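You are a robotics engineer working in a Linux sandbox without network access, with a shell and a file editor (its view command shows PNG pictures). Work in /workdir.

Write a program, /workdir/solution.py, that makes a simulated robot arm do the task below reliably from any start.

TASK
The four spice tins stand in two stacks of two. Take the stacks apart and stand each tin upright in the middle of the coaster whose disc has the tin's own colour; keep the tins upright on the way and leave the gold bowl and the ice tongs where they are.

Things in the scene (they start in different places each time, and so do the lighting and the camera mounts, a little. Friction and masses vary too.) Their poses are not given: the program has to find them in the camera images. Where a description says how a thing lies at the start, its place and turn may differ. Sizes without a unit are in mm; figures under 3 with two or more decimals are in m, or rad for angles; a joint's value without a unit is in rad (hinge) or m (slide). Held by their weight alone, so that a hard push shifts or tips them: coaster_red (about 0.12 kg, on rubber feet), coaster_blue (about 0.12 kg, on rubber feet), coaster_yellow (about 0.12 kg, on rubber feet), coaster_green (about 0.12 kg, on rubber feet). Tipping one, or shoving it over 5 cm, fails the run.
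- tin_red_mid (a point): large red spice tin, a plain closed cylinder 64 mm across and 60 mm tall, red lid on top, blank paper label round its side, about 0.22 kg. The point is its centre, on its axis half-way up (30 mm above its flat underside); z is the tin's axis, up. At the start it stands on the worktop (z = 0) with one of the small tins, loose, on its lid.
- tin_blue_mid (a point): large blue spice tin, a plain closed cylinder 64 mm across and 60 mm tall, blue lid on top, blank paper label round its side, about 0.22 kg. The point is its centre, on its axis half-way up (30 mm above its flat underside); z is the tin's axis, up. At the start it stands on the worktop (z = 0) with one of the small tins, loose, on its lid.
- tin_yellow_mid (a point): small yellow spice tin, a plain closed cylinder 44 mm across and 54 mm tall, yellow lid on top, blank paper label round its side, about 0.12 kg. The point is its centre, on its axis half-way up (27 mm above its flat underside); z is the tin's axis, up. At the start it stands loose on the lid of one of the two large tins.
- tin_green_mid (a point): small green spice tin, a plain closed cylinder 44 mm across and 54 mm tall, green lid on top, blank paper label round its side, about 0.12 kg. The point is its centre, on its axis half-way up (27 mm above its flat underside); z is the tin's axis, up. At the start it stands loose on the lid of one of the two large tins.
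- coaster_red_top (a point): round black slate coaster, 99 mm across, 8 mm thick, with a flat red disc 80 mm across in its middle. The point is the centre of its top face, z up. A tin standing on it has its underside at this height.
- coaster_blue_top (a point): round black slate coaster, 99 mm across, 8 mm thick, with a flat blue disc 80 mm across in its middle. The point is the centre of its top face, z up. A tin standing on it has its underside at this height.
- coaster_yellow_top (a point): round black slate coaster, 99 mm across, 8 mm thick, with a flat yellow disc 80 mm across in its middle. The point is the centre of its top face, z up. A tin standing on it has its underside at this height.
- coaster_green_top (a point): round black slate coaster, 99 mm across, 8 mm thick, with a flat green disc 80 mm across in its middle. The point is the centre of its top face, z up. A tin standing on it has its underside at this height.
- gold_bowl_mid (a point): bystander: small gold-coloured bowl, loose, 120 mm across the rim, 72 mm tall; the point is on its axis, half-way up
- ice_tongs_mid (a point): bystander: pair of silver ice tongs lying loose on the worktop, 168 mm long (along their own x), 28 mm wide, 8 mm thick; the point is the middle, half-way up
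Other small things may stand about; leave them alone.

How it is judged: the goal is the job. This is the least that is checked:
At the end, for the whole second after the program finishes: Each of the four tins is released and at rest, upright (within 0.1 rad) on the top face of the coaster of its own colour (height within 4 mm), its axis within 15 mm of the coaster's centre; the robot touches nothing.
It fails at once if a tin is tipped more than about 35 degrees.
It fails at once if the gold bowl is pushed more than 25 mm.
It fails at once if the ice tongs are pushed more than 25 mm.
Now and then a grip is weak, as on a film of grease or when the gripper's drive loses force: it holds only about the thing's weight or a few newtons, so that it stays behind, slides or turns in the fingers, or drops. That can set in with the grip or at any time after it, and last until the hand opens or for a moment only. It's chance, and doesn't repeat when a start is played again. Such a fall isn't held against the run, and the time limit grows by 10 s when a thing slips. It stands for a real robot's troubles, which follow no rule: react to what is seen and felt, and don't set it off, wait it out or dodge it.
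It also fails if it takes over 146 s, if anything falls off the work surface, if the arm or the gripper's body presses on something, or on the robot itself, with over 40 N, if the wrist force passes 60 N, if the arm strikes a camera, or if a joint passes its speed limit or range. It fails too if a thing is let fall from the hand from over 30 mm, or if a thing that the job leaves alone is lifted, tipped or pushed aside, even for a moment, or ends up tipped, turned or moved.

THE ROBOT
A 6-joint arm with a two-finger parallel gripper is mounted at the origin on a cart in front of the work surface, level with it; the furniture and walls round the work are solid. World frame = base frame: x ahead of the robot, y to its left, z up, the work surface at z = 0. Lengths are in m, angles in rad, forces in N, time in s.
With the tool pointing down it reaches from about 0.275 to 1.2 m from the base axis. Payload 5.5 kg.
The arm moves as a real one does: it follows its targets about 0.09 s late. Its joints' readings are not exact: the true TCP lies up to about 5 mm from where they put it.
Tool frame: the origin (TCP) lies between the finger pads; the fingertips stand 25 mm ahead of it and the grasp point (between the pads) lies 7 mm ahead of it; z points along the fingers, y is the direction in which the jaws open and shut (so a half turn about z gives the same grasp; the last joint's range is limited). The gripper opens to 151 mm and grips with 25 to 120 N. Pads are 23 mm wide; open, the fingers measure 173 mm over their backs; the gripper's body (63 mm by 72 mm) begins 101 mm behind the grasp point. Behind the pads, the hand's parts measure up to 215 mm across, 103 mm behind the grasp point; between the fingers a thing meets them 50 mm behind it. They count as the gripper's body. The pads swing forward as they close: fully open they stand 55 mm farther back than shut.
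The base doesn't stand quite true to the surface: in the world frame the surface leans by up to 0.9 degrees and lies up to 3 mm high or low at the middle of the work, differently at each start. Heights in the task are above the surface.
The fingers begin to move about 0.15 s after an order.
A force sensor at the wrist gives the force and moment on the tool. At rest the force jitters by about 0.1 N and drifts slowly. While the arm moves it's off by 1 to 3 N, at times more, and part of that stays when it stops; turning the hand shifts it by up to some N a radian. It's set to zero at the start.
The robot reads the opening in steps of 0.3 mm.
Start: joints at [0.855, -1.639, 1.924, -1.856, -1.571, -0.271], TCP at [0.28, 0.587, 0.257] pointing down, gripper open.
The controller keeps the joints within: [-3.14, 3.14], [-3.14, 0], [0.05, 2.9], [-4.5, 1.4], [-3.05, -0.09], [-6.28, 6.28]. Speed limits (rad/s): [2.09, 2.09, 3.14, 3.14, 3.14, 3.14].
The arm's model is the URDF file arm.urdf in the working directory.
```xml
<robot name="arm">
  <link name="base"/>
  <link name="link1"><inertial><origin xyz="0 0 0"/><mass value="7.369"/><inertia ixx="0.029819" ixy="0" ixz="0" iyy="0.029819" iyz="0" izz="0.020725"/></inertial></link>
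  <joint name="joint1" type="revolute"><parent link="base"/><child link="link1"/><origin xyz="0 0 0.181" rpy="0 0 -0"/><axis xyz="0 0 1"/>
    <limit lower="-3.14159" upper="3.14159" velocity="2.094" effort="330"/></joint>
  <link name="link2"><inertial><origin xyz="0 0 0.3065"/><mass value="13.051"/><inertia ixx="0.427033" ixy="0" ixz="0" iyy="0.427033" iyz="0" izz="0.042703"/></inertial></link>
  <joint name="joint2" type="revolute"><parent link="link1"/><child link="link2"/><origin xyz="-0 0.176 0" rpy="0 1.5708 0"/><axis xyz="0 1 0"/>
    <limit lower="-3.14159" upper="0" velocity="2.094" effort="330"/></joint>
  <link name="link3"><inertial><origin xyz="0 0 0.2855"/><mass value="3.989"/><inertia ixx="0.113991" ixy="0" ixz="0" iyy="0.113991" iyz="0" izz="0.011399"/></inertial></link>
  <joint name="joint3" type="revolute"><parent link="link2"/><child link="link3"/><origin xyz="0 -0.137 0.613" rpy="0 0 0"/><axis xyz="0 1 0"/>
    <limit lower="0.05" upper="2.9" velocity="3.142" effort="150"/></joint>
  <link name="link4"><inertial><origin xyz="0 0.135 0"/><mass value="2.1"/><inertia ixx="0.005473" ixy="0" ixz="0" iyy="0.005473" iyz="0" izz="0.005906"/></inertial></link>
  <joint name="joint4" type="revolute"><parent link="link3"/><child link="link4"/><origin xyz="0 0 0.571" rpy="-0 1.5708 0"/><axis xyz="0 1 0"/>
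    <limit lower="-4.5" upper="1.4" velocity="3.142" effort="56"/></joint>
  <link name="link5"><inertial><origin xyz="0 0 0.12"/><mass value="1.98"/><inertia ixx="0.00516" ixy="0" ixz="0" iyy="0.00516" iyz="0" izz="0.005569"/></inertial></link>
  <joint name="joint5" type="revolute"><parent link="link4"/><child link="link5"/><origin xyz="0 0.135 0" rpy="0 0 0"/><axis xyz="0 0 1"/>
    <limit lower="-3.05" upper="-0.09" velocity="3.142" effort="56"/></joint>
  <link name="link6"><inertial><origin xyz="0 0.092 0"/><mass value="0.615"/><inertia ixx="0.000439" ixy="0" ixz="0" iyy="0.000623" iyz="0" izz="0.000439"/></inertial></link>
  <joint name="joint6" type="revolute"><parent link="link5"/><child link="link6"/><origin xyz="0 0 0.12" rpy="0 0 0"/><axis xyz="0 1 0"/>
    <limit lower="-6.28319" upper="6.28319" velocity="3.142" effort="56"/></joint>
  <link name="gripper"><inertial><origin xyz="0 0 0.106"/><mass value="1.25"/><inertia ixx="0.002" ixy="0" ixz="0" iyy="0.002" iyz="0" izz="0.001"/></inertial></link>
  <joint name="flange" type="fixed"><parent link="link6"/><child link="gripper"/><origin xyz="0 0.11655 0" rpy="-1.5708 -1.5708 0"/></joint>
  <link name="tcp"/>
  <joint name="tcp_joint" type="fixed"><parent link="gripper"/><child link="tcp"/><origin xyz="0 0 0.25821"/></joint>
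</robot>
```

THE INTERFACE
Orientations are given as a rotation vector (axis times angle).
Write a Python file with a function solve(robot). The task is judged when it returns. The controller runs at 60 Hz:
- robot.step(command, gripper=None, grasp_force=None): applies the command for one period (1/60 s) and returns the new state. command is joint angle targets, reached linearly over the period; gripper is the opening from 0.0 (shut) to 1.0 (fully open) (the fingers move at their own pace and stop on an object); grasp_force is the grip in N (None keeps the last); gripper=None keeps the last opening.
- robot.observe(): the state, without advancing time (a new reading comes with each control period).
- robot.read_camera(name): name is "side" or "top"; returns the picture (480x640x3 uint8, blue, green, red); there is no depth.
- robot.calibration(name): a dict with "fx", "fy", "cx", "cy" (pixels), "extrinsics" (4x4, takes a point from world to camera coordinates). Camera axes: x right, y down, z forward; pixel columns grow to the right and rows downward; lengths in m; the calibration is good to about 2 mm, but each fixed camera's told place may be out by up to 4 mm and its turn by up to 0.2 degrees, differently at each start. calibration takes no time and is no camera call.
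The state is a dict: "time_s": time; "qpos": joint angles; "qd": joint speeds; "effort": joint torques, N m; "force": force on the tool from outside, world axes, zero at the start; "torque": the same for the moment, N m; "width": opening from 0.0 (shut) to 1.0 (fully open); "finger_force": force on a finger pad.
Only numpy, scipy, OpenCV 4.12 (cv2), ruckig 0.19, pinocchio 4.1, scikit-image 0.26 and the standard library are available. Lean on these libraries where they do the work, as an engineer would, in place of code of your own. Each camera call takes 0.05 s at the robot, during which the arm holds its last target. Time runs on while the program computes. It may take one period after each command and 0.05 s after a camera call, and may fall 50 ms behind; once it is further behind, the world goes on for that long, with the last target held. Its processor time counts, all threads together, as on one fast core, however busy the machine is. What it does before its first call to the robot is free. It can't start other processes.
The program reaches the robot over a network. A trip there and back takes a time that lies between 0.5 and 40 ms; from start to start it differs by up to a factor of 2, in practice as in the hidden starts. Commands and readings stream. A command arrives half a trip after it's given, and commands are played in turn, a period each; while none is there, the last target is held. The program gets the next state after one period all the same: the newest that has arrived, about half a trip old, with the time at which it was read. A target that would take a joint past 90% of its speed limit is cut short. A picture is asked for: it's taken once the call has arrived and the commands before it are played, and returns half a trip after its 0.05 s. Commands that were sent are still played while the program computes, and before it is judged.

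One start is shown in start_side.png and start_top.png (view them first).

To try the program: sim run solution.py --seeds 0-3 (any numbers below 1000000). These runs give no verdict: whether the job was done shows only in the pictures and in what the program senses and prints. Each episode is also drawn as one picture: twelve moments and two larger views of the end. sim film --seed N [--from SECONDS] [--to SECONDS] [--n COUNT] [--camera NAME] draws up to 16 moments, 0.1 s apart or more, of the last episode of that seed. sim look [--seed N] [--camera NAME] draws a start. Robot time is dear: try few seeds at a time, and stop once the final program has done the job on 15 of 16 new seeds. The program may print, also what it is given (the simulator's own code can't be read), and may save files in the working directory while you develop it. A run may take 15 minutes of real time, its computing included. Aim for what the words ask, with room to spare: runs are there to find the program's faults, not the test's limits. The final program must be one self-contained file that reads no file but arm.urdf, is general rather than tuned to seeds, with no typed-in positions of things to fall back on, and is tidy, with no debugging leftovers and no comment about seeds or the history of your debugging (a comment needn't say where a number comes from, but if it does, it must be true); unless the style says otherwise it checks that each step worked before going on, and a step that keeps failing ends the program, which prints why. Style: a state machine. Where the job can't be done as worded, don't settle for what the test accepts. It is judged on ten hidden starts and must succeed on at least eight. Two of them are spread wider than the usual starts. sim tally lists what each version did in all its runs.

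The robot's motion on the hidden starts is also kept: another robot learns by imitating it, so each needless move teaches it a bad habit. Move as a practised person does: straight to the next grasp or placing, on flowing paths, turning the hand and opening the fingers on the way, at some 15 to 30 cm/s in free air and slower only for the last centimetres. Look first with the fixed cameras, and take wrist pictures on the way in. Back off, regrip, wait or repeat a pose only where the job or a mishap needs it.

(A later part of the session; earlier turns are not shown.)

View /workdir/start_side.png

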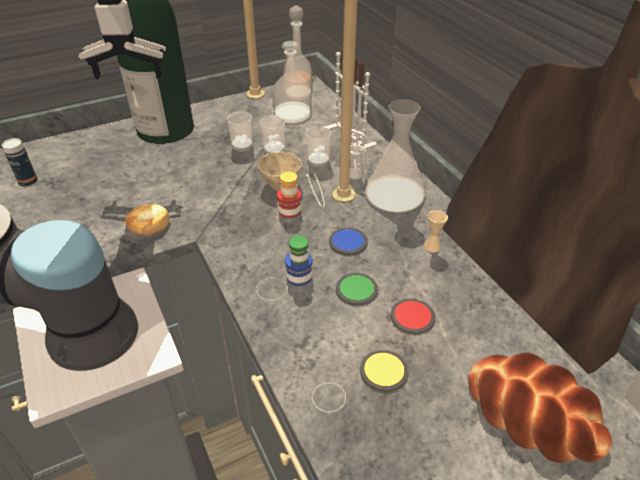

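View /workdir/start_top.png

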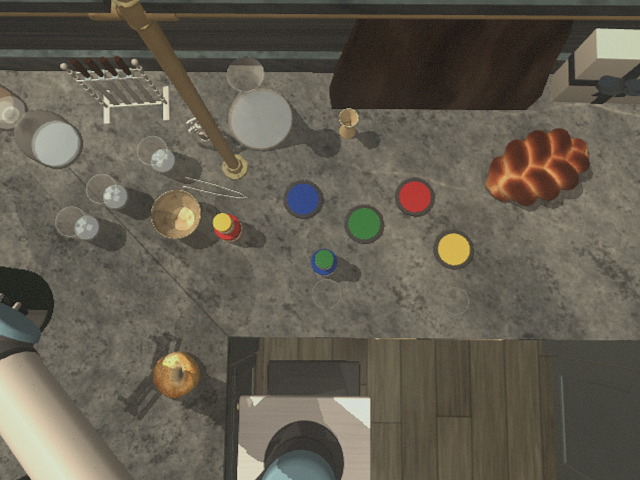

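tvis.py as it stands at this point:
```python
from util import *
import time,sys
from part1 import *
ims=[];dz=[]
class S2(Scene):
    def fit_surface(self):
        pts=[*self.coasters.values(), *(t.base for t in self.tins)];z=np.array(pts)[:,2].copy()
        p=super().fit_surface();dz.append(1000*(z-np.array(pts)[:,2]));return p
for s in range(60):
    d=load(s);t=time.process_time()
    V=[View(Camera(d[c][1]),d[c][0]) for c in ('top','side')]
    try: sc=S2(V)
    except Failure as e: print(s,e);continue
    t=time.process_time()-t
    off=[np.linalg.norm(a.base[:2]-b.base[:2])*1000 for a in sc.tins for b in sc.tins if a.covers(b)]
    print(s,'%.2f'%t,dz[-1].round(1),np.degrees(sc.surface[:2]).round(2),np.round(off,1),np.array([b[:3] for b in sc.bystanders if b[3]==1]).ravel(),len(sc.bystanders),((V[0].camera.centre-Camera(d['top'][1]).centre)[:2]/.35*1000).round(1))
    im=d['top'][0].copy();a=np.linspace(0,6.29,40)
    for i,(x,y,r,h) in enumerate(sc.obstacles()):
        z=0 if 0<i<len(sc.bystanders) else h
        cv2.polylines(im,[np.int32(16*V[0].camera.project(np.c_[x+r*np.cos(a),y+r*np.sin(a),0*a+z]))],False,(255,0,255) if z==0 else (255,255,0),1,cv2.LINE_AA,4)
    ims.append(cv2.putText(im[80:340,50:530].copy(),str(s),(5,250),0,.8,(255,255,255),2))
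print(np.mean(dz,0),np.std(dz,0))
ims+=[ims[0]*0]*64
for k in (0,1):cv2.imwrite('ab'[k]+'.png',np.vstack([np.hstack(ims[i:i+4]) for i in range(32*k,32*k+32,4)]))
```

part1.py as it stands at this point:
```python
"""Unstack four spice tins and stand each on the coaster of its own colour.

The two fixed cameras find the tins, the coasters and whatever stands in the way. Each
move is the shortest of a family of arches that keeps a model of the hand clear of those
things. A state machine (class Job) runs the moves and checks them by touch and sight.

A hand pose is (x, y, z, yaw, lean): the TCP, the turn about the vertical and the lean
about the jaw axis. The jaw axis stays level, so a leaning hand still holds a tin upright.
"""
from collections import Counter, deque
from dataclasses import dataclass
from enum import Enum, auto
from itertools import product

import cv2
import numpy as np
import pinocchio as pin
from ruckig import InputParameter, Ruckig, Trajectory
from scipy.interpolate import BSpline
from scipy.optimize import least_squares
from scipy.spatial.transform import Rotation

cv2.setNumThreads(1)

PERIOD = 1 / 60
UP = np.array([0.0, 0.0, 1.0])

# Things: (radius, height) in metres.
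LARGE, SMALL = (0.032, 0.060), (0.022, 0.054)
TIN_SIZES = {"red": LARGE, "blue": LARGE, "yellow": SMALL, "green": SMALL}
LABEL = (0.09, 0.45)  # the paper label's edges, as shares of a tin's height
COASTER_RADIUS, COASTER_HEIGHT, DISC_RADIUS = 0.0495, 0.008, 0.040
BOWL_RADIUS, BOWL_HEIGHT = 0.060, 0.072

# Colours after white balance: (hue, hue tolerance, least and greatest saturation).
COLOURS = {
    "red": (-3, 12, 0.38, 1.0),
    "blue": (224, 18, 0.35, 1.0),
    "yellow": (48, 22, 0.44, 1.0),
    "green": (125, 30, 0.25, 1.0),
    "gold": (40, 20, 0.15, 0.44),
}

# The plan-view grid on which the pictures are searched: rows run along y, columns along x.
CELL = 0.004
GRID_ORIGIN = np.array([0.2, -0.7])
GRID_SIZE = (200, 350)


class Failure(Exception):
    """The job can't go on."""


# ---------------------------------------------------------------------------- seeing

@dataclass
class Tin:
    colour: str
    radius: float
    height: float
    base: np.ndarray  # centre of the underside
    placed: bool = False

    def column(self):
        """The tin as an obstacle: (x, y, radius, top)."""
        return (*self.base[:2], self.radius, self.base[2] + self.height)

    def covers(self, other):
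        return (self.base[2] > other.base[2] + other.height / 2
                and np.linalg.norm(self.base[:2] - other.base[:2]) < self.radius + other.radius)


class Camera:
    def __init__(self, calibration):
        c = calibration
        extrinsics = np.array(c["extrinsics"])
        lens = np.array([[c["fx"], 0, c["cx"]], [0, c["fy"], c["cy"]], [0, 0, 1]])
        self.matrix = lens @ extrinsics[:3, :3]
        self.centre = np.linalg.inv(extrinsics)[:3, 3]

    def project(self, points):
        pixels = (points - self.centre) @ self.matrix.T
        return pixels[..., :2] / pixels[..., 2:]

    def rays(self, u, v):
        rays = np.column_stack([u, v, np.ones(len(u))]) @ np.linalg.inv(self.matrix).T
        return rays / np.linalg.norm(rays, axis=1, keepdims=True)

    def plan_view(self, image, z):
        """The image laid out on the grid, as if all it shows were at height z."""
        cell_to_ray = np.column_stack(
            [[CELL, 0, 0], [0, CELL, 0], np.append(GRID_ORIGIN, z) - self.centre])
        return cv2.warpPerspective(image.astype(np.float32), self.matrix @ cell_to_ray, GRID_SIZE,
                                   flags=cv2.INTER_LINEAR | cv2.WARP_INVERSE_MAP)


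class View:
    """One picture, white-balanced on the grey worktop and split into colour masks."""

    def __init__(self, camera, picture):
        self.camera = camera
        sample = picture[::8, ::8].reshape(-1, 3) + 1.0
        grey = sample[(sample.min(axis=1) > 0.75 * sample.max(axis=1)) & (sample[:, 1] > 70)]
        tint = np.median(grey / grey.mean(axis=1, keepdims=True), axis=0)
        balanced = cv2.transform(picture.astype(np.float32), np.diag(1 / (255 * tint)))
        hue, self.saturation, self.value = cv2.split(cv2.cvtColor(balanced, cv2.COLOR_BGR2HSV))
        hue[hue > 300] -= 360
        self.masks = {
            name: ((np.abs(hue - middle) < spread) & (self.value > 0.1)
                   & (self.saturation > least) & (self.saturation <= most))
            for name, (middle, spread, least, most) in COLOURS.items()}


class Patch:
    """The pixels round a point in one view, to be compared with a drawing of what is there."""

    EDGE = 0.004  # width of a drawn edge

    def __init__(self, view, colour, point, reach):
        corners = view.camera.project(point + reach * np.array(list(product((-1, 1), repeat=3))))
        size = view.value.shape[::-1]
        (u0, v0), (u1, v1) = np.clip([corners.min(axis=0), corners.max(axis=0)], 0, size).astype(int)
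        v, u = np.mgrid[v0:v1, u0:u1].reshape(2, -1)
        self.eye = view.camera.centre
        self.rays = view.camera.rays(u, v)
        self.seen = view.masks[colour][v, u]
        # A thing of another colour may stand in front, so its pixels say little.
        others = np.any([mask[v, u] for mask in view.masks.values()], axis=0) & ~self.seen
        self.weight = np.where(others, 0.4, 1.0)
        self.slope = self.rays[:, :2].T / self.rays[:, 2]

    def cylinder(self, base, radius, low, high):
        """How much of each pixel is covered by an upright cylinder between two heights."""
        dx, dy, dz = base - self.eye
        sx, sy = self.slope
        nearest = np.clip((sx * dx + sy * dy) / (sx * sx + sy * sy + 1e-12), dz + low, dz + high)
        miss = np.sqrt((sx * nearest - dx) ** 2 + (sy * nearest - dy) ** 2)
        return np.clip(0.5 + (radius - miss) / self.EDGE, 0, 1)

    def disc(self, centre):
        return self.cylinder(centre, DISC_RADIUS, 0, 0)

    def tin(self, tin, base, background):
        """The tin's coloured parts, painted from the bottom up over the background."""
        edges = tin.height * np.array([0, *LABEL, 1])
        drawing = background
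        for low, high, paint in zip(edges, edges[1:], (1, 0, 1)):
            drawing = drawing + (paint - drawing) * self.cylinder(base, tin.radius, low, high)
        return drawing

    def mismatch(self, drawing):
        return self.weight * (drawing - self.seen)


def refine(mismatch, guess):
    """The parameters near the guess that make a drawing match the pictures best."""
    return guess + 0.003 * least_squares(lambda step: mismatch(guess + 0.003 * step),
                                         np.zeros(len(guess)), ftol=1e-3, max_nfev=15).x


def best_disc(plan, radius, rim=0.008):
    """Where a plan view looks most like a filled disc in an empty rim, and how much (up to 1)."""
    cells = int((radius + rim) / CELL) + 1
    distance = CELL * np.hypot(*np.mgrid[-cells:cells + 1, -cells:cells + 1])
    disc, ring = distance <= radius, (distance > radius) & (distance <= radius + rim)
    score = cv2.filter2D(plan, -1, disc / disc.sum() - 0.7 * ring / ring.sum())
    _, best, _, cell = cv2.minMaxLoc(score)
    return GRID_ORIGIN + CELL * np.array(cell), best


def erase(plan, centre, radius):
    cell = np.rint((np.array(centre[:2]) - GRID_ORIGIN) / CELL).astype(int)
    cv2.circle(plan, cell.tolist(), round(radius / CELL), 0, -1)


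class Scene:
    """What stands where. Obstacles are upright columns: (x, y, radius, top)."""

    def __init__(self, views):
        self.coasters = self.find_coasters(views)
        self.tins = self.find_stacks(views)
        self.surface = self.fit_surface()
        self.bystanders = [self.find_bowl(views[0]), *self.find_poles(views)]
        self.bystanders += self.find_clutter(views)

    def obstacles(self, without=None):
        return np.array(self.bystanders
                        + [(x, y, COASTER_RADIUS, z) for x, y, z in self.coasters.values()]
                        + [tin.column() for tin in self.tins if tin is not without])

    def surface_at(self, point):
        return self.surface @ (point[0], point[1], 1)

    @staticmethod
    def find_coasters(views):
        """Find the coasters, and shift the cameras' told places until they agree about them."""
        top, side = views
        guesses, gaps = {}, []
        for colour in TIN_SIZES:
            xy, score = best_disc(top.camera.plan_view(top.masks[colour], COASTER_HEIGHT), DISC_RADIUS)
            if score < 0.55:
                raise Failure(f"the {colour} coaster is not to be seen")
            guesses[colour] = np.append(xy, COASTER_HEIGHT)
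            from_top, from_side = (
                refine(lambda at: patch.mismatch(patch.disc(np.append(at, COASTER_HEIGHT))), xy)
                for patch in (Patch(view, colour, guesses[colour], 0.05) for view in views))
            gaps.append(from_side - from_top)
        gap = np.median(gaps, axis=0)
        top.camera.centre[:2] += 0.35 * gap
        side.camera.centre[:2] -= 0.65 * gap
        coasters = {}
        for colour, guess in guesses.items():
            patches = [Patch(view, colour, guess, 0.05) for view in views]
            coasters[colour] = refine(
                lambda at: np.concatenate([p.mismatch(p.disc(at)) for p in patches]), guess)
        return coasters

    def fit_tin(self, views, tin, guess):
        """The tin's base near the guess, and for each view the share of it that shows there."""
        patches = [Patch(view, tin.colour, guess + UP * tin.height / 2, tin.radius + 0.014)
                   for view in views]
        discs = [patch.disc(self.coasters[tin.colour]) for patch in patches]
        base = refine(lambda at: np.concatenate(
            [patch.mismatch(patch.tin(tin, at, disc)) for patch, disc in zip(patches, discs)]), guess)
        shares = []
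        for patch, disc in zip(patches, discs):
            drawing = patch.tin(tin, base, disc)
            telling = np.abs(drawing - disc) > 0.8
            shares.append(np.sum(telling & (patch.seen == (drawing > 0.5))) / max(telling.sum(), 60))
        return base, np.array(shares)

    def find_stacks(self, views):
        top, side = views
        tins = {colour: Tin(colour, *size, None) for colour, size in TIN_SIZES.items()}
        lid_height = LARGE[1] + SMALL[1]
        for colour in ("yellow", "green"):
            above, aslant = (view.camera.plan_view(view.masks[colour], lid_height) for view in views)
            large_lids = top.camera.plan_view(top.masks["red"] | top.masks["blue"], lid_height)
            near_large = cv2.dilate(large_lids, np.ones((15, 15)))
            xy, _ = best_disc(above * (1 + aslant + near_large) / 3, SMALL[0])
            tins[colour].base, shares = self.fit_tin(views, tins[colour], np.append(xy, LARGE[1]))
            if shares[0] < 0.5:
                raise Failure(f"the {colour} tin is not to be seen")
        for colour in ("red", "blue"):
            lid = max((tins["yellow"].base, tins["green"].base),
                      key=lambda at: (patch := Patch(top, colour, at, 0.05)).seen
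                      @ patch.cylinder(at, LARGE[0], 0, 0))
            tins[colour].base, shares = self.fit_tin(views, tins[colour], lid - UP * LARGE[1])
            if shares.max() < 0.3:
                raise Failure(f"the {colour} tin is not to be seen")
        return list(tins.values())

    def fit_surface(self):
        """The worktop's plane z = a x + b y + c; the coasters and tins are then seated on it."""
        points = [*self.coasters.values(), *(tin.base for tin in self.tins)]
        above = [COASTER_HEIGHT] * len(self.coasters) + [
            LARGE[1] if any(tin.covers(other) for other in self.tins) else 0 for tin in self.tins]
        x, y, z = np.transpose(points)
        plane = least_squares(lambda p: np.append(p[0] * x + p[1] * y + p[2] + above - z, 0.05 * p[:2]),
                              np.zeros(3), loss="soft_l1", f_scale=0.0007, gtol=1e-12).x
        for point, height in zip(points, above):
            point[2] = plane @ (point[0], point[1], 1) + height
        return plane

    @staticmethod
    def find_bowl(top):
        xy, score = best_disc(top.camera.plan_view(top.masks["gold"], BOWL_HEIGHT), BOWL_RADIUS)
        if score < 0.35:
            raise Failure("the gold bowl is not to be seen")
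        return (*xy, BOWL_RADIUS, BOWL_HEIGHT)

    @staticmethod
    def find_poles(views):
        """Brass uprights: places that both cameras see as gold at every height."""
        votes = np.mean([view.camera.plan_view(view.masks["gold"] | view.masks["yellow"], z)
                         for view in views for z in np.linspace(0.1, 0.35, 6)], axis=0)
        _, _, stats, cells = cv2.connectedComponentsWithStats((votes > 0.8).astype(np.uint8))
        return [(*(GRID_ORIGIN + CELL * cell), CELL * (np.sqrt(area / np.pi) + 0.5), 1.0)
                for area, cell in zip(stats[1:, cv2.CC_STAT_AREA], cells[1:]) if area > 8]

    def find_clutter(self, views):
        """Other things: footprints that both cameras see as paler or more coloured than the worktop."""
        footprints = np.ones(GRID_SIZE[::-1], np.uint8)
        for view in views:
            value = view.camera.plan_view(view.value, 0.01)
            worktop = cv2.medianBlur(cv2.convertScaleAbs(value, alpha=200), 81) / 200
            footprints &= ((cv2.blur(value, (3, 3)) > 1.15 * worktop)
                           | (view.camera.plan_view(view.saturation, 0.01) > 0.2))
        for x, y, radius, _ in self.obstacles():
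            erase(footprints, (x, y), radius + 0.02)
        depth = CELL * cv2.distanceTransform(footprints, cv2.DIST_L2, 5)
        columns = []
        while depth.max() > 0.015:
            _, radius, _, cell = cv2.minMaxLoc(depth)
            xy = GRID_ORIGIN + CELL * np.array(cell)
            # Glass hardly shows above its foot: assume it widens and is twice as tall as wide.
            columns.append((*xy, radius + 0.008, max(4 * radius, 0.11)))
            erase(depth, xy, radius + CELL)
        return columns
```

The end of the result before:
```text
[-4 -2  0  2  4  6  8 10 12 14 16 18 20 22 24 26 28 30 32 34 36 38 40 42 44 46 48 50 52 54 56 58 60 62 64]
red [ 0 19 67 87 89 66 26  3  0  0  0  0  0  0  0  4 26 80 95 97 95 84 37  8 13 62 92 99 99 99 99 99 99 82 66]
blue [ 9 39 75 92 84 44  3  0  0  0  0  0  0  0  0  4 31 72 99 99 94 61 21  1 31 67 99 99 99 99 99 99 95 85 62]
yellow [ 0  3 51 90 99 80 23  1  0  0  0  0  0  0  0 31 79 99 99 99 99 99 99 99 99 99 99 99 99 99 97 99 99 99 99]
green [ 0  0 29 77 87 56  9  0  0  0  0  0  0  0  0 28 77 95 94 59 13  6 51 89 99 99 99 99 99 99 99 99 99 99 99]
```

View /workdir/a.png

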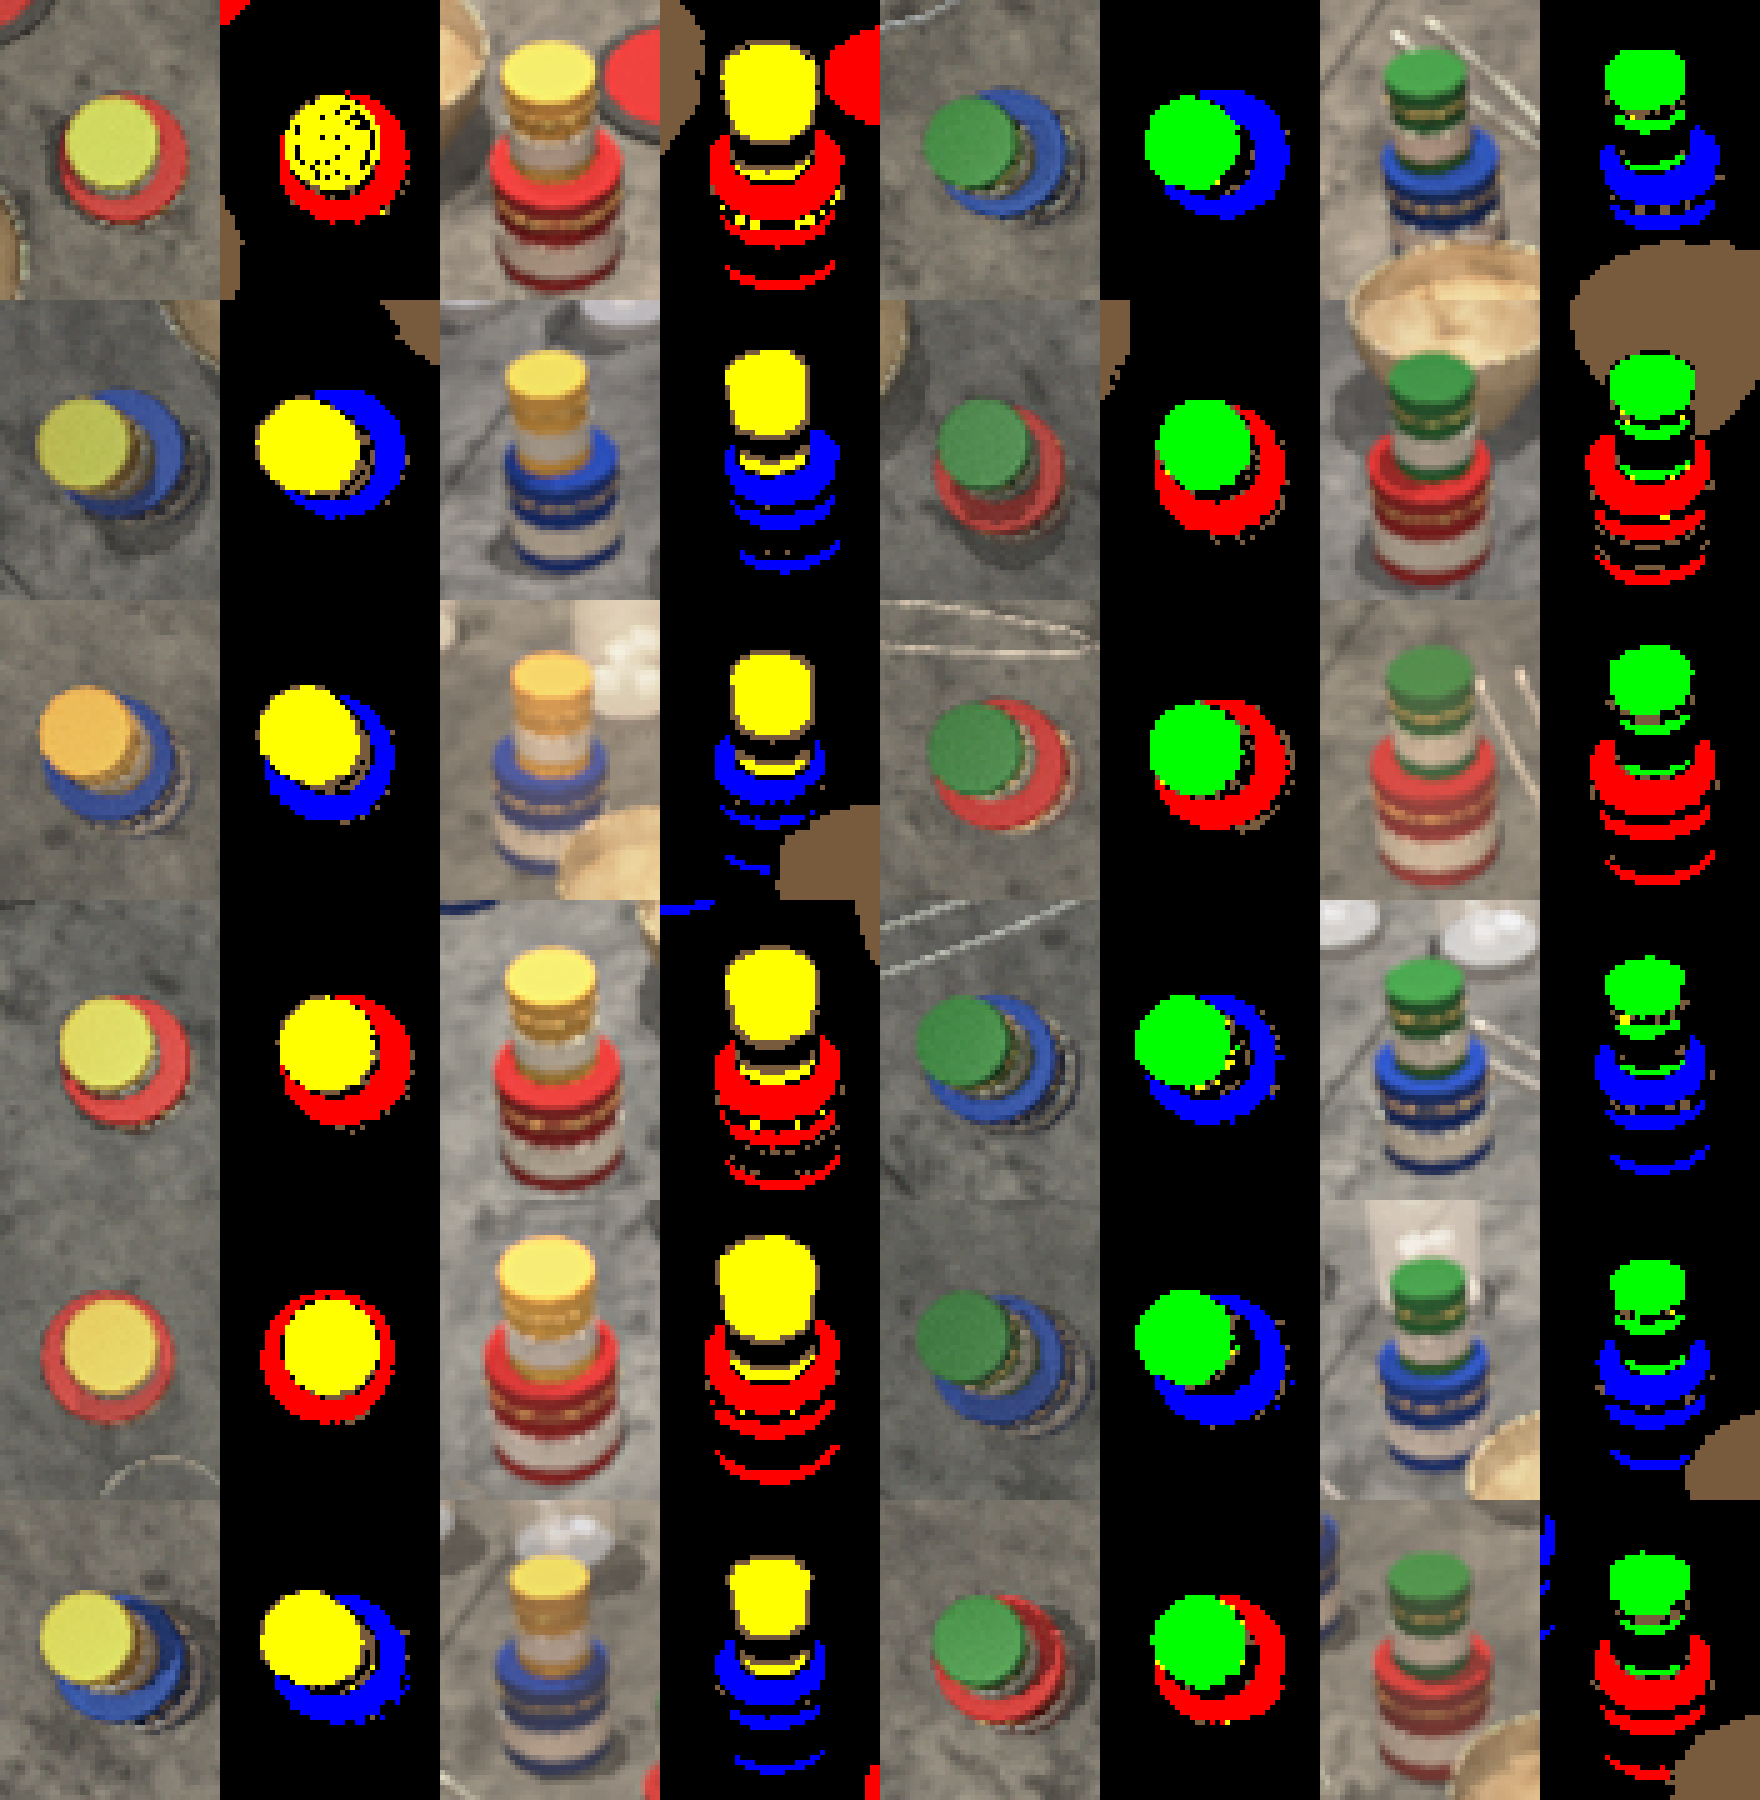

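```bash
cd /workdir; cat > ed.py <<'E'
def sub(f,*pairs):
    s=open(f).read()
    for a,b in zip(pairs[::2],pairs[1::2]):
        assert s.count(a)==1,(s.count(a),a)
        s=s.replace(a,b)
    open(f,'w').write(s)
def between(f,a,b,new):
    s=open(f).read();i=s.index(a);j=s.index(b,i);open(f,'w').write(s[:i]+new+s[j:])
E
python3 - <<'E'
from ed import *
f='part1.py'
sub(f,"LABEL = (0.09, 0.45)  # the paper label's edges, as shares of a tin's height",
"LABEL, STRIPE = (0.11, 0.48), (0.66, 0.76)  # paper label and gold stripe, as shares of the height",
'(224, 18, 0.35','(226, 20, 0.28','(48, 22, 0.44','(55, 29, 0.44','(125, 30, 0.25','(128, 32, 0.25','(40, 20, 0.15, 0.44)','(42, 24, 0.15, 0.5)',
"[0, *LABEL, 1]","[0, *LABEL, *STRIPE, 1]","(1, 0, 1))",'(1, 0, 1, int(tin.colour == "yellow"), 1))',
"def fit_tin(self, views, tin, guess):","def fit_tin(self, views, tin, guess, cover=None):",
"""for patch in patches]
        base =""","""for patch in patches]
        if cover:
            for patch in patches:
                patch.weight *= 1 - patch.cylinder(cover.base, cover.radius + 0.001, 0, cover.height)
        base =""",
"telling = np.abs(drawing - disc) > 0.8","telling = (np.abs(drawing - disc) > 0.8) & (patch.weight > 0.2)",
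"""            worktop = cv2.medianBlur(cv2.convertScaleAbs(value, alpha=200), 81) / 200
""","""            nearby = cv2.medianBlur(cv2.convertScaleAbs(value, alpha=200), 71)
            worktop = cv2.dilate(nearby, np.ones((45, 45))) / 200
""","1.15 * worktop","1.13 * worktop")
between(f,"            lid = max(","            if shares.max()",'''            cover = max((tins["yellow"], tins["green"]),
                        key=lambda small: (patch := Patch(top, colour, small.base, 0.05)).seen
                        @ patch.cylinder(small.base, LARGE[0], 0, 0))
            tins[colour].base, shares = self.fit_tin(
                views, tins[colour], cover.base - UP * LARGE[1], cover)
''')
between(f,"        votes = np.mean","    def find_clutter",'''        top, side = views
        votes = np.mean([view.camera.plan_view(view.masks["gold"] & (view.value > 0.2), z)
                         for view, highest in ((top, 0.65), (side, 0.35))
                         for z in np.linspace(0.15, highest, 8)], axis=0)
        _, _, stats, cells = cv2.connectedComponentsWithStats((votes > 0.87).astype(np.uint8))
        return [(*(GRID_ORIGIN + CELL * cell), CELL * np.sqrt(area / np.pi), 1.0)
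                for area, cell in zip(stats[1:, cv2.CC_STAT_AREA], cells[1:]) if area > 15]

''')
E
OPENBLAS_NUM_THREADS=1 python3 tvis.py
```

View /workdir/a.png

```text
0 0.16 [ 0.2 -0.9  0.1 -0.2  0.1  1.1 -0.1 -0.1] [-0.51  0.43] [2.6 3.7] [0.7269 0.1885 0.0228] 37 [-5.2  2.2]
1 0.16 [ 0.5 -0.5 -0.1 -0.5  0.5  0.6  0.1 -0.6] [-0.81  0.19] [1.4 2. ] [0.726  0.1903 0.023 ] 30 [ 4.6 -7.3]
2 0.17 [-0.4 -0.1  0.5 -0.4 -0.1 -0.1  0.   0.6] [0.27 0.82] [1.4 4.1] [0.723  0.1867 0.022 ] 41 [-1.2  4.1]
3 0.14 [-0.9  0.  -0.2 -0.   1.6  0.   0.5 -0.4] [0.31 0.12] [3.4 2.5] [0.7252 0.1911 0.0232] 44 [-0.1 -1.3]
4 0.14 [-0.4  0.1 -1.1  0.4  0.8  1.5 -1.  -0.1] [-0.28  0.21] [1.6 2.7] [0.7219 0.189  0.0228] 37 [3.9 0.5]
5 0.16 [-0.3 -0.9 -0.3  0.2  1.4 -0.4  0.4  0.3] [-0.14  1.15] [2.1 3.6] [0.7177 0.18   0.0206] 37 [-0.   0.1]
6 0.16 [-0.6  0.1  0.  -0.2  0.5 -0.8 -0.   1.5] [-0.8   0.36] [3.5 3.2] [0.7328 0.194  0.0232] 29 [3.7 7.1]
7 0.14 [-0.2 -0.8 -0.1  0.1  1.9  0.   0.2 -0.2] [0.09 0.84] [0.8 2. ] [0.7228 0.1887 0.022 ] 37 [-4.6  1.2]
8 0.13 [ 0.  -0.2 -0.4 -0.2 -0.2  2.2 -0.3  0.6] [-0.5  -0.12] [0.9 2.7] [0.7259 0.1876 0.0213] 33 [ 1.8 -4.2]
9 0.14 [-0.3 -1.1  1.2 -0.6  0.4  0.6 -0.2  0.1] [-0.42 -0.01] [3.5 0.7] [0.7269 0.1921 0.0218] 34 [-8.8  2.9]
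10 0.16 [-0.2  0.6 -0.1 -1.3  0.2 -0.1  0.9 -0.1] [-0.12  0.52] [4.1 2.4] [0.7266 0.1881 0.0226] 35 [-5.3  2.4]
11 0.14 [ 0.1  0.1 -0.4 -0.8  1.2 -0.2  0.1  0. ] [-0.25  0.58] [4.4 1.8] [0.7249 0.1864 0.0223] 43 [-5.1  2.1]
12 0.15 [ 0.2 -0.5  0.3 -0.5  0.8 -0.5 -0.3  0.7] [-0.    0.57] [2.8 4.7] [0.7257 0.1876 0.0223] 42 [-5.1  2.5]
13 0.15 [-0.   0.   0.1 -0.7  0.7 -0.4  0.2  0.1] [-1.04  0.66] [4.1 3.9] [0.7269 0.1886 0.0235] 41 [-5.   2.1]
14 0.14 [-0.5 -0.4 -0.1  0.3  0.2 -0.2  0.2  0.4] [-0.35  0.54] [0.6 1.8] [0.7255 0.1874 0.0222] 35 [-5.3  2.6]
15 0.15 [ 0.5 -0.7 -0.3 -0.1  0.3 -0.1  0.1  0.1] [-0.03  0.59] [3.1 2.3] [0.7252 0.1868 0.0214] 26 [-5.3  1.9]
16 0.14 [ 0.1  0.1 -0.1 -0.6  0.9 -0.2  0.1  0. ] [-0.33  0.48] [2.4 3.6] [0.7258 0.1873 0.0216] 43 [-5.   2.4]
17 0.15 [ 0.1  0.2 -0.7 -0.2  0.6  0.2 -0.8  0.3] [-0.44  0.55] [2.9 2.7] [0.7255 0.1875 0.0219] 20 [-5.1  2.1]
18 0.15 [-0.9  0.6  0.1 -1.3  0.3  0.4  0.4 -0.4] [-0.06  0.59] [3.9 3.6] [0.7252 0.1868 0.0222] 39 [-5.1  1.9]
19 0.15 [-0.4 -0.2  0.5 -0.5  1.4 -0.5  0.6 -0.1] [-0.39  0.52] [1.3 3. ] [0.7268 0.1886 0.0231] 45 [-5.3  2.3]
20 0.14 [-0.1 -0.3  0.4 -0.9  1.7  0.2 -0.1 -0.1] [-0.23  0.53] [0.9 4.5] [0.7257 0.1867 0.023 ] 38 [-5.2  1.7]
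21 0.16 [-0.8  0.3 -0.3  0.1  0.3  1.2  0.1 -0.7] [-0.55  0.59] [2.1 2.3] [0.7261 0.1872 0.0229] 22 [-5.1  2.1]
22 0.15 [ 0.5 -0.6 -0.6  0.1  0.5  0.5 -0.3 -0.2] [-0.2   0.45] [2.  1.5] [0.7254 0.187  0.0225] 37 [-5.5  2.1]
23 0.14 [ 0.3 -0.5 -0.5 -0.2 -0.1  1.   0.2 -0. ] [-0.2   0.52] [1.  1.2] [0.7265 0.188  0.0221] 44 [-5.3  2.1]
24 0.14 [-1.5 -0.2 -0.4  0.1  1.7 -0.6  0.6  0.5] [-0.41  0.65] [1.8 2. ] [0.7268 0.1888 0.0213] 36 [-5.1  2.6]
25 0.14 [-0.8  0.2  0.2 -0.8  0.2  1.1 -0.5  0.3] [-0.14  0.6 ] [1.9 2.6] [0.7261 0.1876 0.0219] 30 [-5.1  2.3]
26 0.15 [ 0.5 -0.3 -0.6 -0.3 -0.6  0.6  0.1  0.6] [-0.09  0.57] [1.7 4.6] [0.7255 0.1879 0.023 ] 32 [-5.   2.4]
27 0.15 [-0.2 -0.4 -0.1  0.   1.4 -0.4  0.3  0.1] [-0.08  0.52] [3.3 0.5] [0.7266 0.1881 0.0223] 39 [-5.1  2. ]
28 0.14 [ 0.1  0.2 -1.5 -0.3  0.1  1.  -0.6  0.6] [-0.52  0.48] [2.3 3.2] [0.727  0.1887 0.0226] 45 [-5.3  2.4]
29 0.16 [-0.6  0.2  0.1 -0.6  0.8 -0.2 -0.   0.2] [-0.2   0.54] [2.7 3.1] [0.7265 0.1884 0.0227] 38 [-5.3  1.9]
30 0.14 [-0.1 -0.4 -0.   0.1  0.3  0.8 -1.   0.2] [-0.29  0.52] [1.5 0.9] [0.7255 0.1868 0.022 ] 45 [-5.3  2.2]
31 0.14 [ 0.6 -0.1 -0.8 -0.3  0.6 -0.3 -0.2  0.8] [-0.61  0.5 ] [0.6 1. ] [0.7261 0.1873 0.0214] 24 [-5.1  2.9]
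32 0.15 [-0.6  0.3  0.1 -0.4  1.1 -0.3  0.1 -0. ] [-0.09  0.52] [1.3 0.8] [0.7247 0.1868 0.0209] 43 [-5.1  2.1]
33 0.14 [-0.4 -0.1  0.4 -0.5  0.3  0.1  0.5 -0.3] [-0.31  0.64] [0.3 4.2] [0.7273 0.1892 0.0231] 39 [-5.5  2.2]
34 0.15 [-0.4  1.  -0.5 -1.2  0.3  0.5 -0.3  0.4] [0.08 0.55] [2.4 4. ] [0.7252 0.1871 0.0227] 21 [-5.2  2.1]
35 0.14 [-0.1 -0.1 -0.5 -0.7  1.8 -0.9  1.3  0.4] [-0.15  0.44] [3.7 0.9] [0.7262 0.1886 0.0216] 28 [-5.2  2.3]
36 0.15 [ 0.2 -0.4  0.  -0.6 -0.   0.4 -0.4  1.1] [-0.31  0.48] [3.3 1.5] [0.7261 0.1877 0.0213] 28 [-5.5  1.8]
37 0.14 [-0.1  0.  -0.5  0.1  1.6 -0.1 -0.3  0.1] [-0.3   0.47] [3.6 2.3] [0.7253 0.1876 0.0216] 44 [-5.3  2.6]
38 0.14 [-0.9 -0.  -0.2 -0.4 -0.1  1.9 -0.1  1.2] [-0.36  0.5 ] [2.3 0.5] [0.7256 0.1876 0.0231] 25 [-4.9  2.4]
39 0.14 [-0.4 -1.6 -0.2  0.8  0.5 -0.5  0.   1. ] [-0.6   0.68] [0.7 3.2] [0.7242 0.1862 0.0225] 37 [-5.   2.1]
40 0.15 [ 0.4 -0.1 -0.9 -0.5  0.3 -0.  -0.   0.6] [-0.23  0.55] [4.8 4.5] [0.726  0.1878 0.0229] 40 [-5.2  2.5]
41 0.14 [-0.6  0.5 -0.5 -1.2  0.4  0.9 -0.   0.2] [-0.02  0.53] [0.6 0.9] [0.7267 0.1883 0.0223] 23 [-5.3  2.7]
42 0.14 [ 0.2  0.4 -0.4 -0.7  0.1 -0.7  0.6  0.3] [-0.41  0.49] [0.6 3.1] [0.7271 0.189  0.0229] 29 [-5.5  2.5]
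43 0.14 [-0.7 -0.1 -0.6  0.7  0.2  1.  -0.3  0.1] [-0.04  0.53] [1.7 1.8] [0.7255 0.1873 0.0221] 32 [-5.4  1.9]
44 0.15 [-0.9 -0.2  0.1  0.3  0.3  0.5 -0.5  0.1] [-0.26  0.52] [3.5 4.6] [0.7271 0.1887 0.0237] 37 [-5.6  2.5]
45 0.15 [-0.6  0.3 -0.5 -0.   0.1  0.2 -0.2  0.8] [-0.37  0.52] [2.9 3.2] [0.7263 0.1876 0.0223] 39 [-5.1  2.1]
46 0.14 [-0.7 -0.3 -0.2  0.2  2.   0.1 -0.5  0.6] [-0.07  0.57] [1.8 3.5] [0.7257 0.1874 0.021 ] 39 [-5.3  2.5]
47 0.14 [-0.1 -1.   0.6 -0.6 -0.2  0.2  0.2  0.8] [0.04 0.54] [1.9 2. ] [0.7265 0.1885 0.0226] 43 [-5.2  2.4]
48 0.14 [ 0.3  0.2 -0.4 -0.7  0.1  0.5 -0.1 -0. ] [-0.31  0.59] [2.7 3. ] [0.7271 0.1886 0.0219] 35 [-5.5  2.3]
49 0.14 [-0.2 -0.2 -0.  -1.1 -0.2  1.3 -0.1  1.7] [0.31 0.43] [1.7 1.8] [0.7253 0.1873 0.0204] 33 [-5.2  2.5]
50 0.14 [-0.7 -0.3 -0.1  0.2  0.1  0.8 -0.7  1.2] [-0.48  0.47] [3.9 3.5] [0.7253 0.1869 0.0219] 41 [-5.3  2.2]
51 0.14 [-0.6  0.1 -0.3 -0.7  1.9  0.1 -0.2  0.9] [-0.17  0.5 ] [0.7 2.6] [0.7254 0.1875 0.0213] 36 [-5.4  2.5]
52 0.13 [ 0.   0.4 -0.6 -0.5  0.7 -0.8  0.1  0.4] [-0.27  0.51] [2.3 1.2] [0.7261 0.1877 0.0225] 28 [-5.2  2.7]
53 0.14 [ 0.4 -0.1 -0.6 -0.5  0.7 -0.   0.2 -0.1] [-0.18  0.47] [0.1 2.5] [0.7268 0.1886 0.0233] 42 [-5.1  2.1]
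54 0.14 [-1.2 -0.5 -0.6  0.4  1.  -0.1  0.1  1.1] [-0.21  0.49] [1.  1.3] [0.7266 0.1885 0.0213] 24 [-5.6  2.9]
55 0.14 [-0.8  0.1 -0.3  0.4  0.1  0.2 -0.1  0.2] [-0.08  0.58] [0.4 4.5] [0.7265 0.1879 0.0208] 23 [-5.3  2.5]
56 0.14 [-0.  -0.5  0.3 -1.4  0.3  0.2 -0.3  1. ] [-0.21  0.51] [3.1 3.4] [0.7271 0.1887 0.022 ] 41 [-5.4  2.4]
57 0.15 [-0.6  0.1 -0.8  0.1  0.4 -0.4  0.4  0.5] [-0.18  0.49] [3.6 0.9] [0.7267 0.1884 0.022 ] 41 [-5.4  2.6]
58 0.14 [-0.  -0.1 -0.5  0.1  0.5 -0.3  0.3  0. ] [-0.14  0.57] [2.  1.6] [0.7256 0.1871 0.0222] 37 [-5.   2.3]
59 0.15 [-0.4  0.  -0.6  0.3  1.7  0.   0.1 -0.4] [-0.42  0.59] [3.  2.3] [0.7254 0.1874 0.0209] 29 [-5.6  2.5]
[-0.2486 -0.1406 -0.2254 -0.299   0.6089  0.2119 -0.0117  0.3165] [0.4651 0.4514 0.4388 0.5016 0.6289 0.6626 0.4088 0.4942]
```

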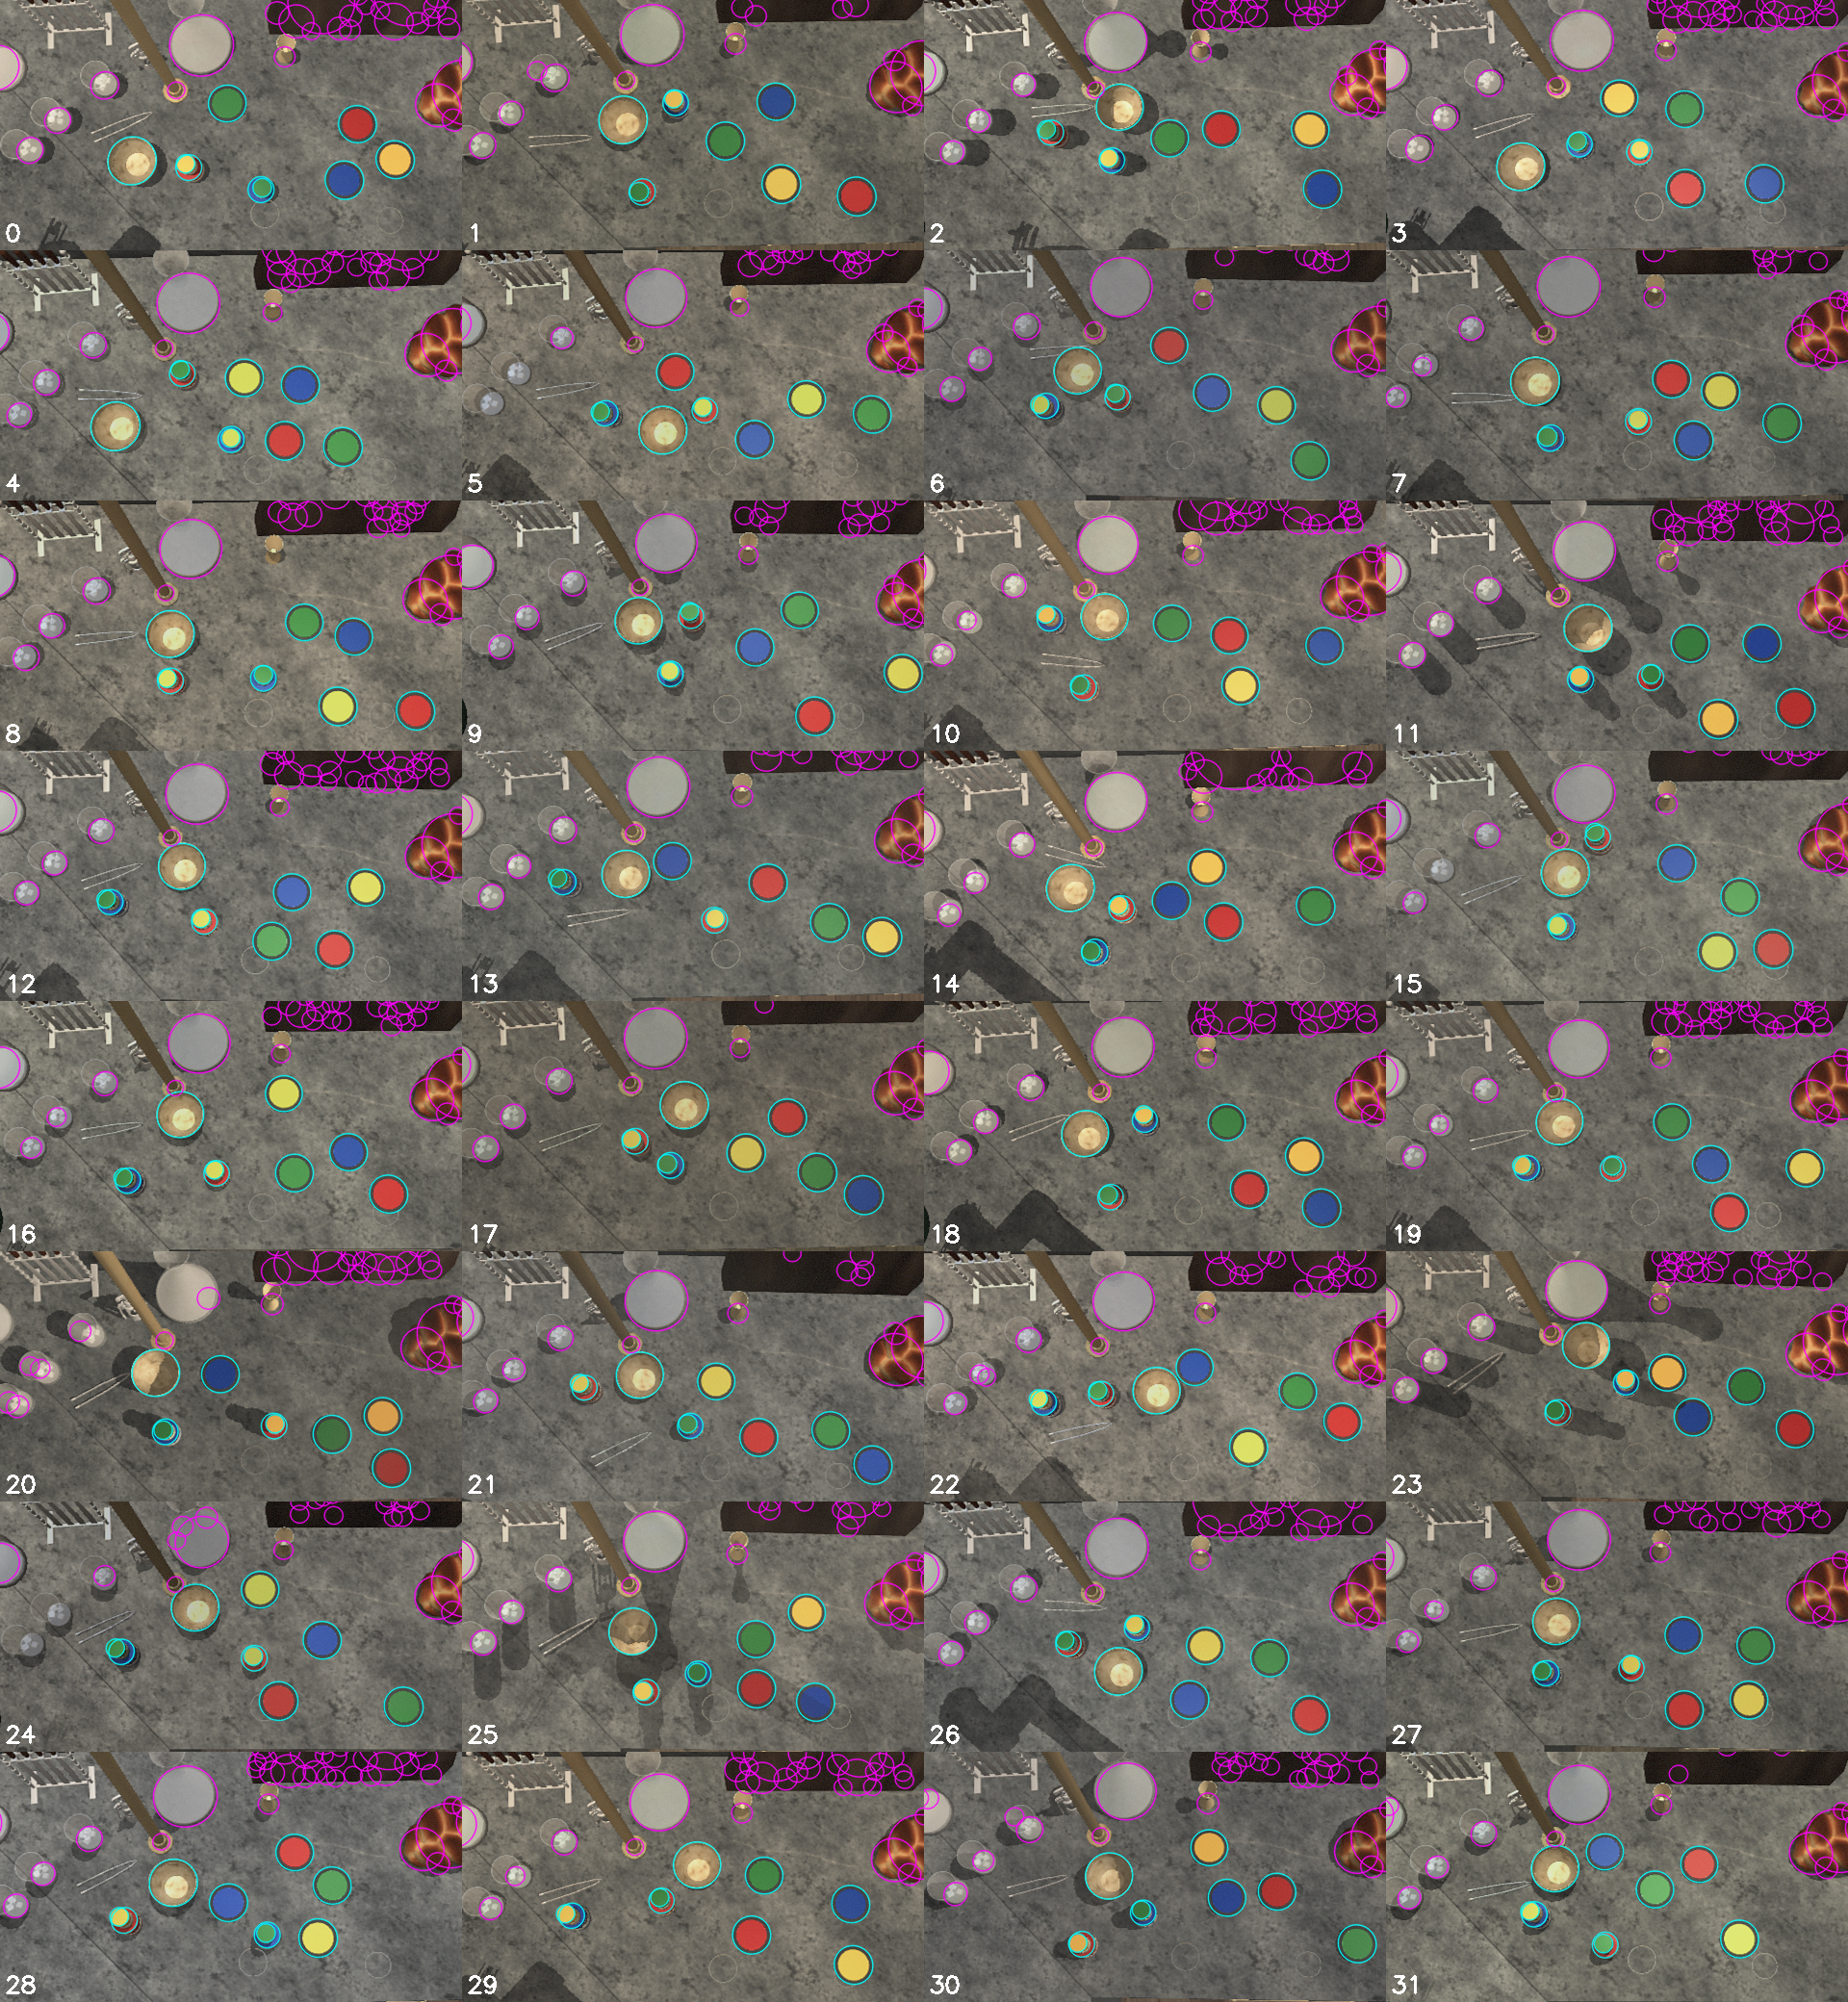

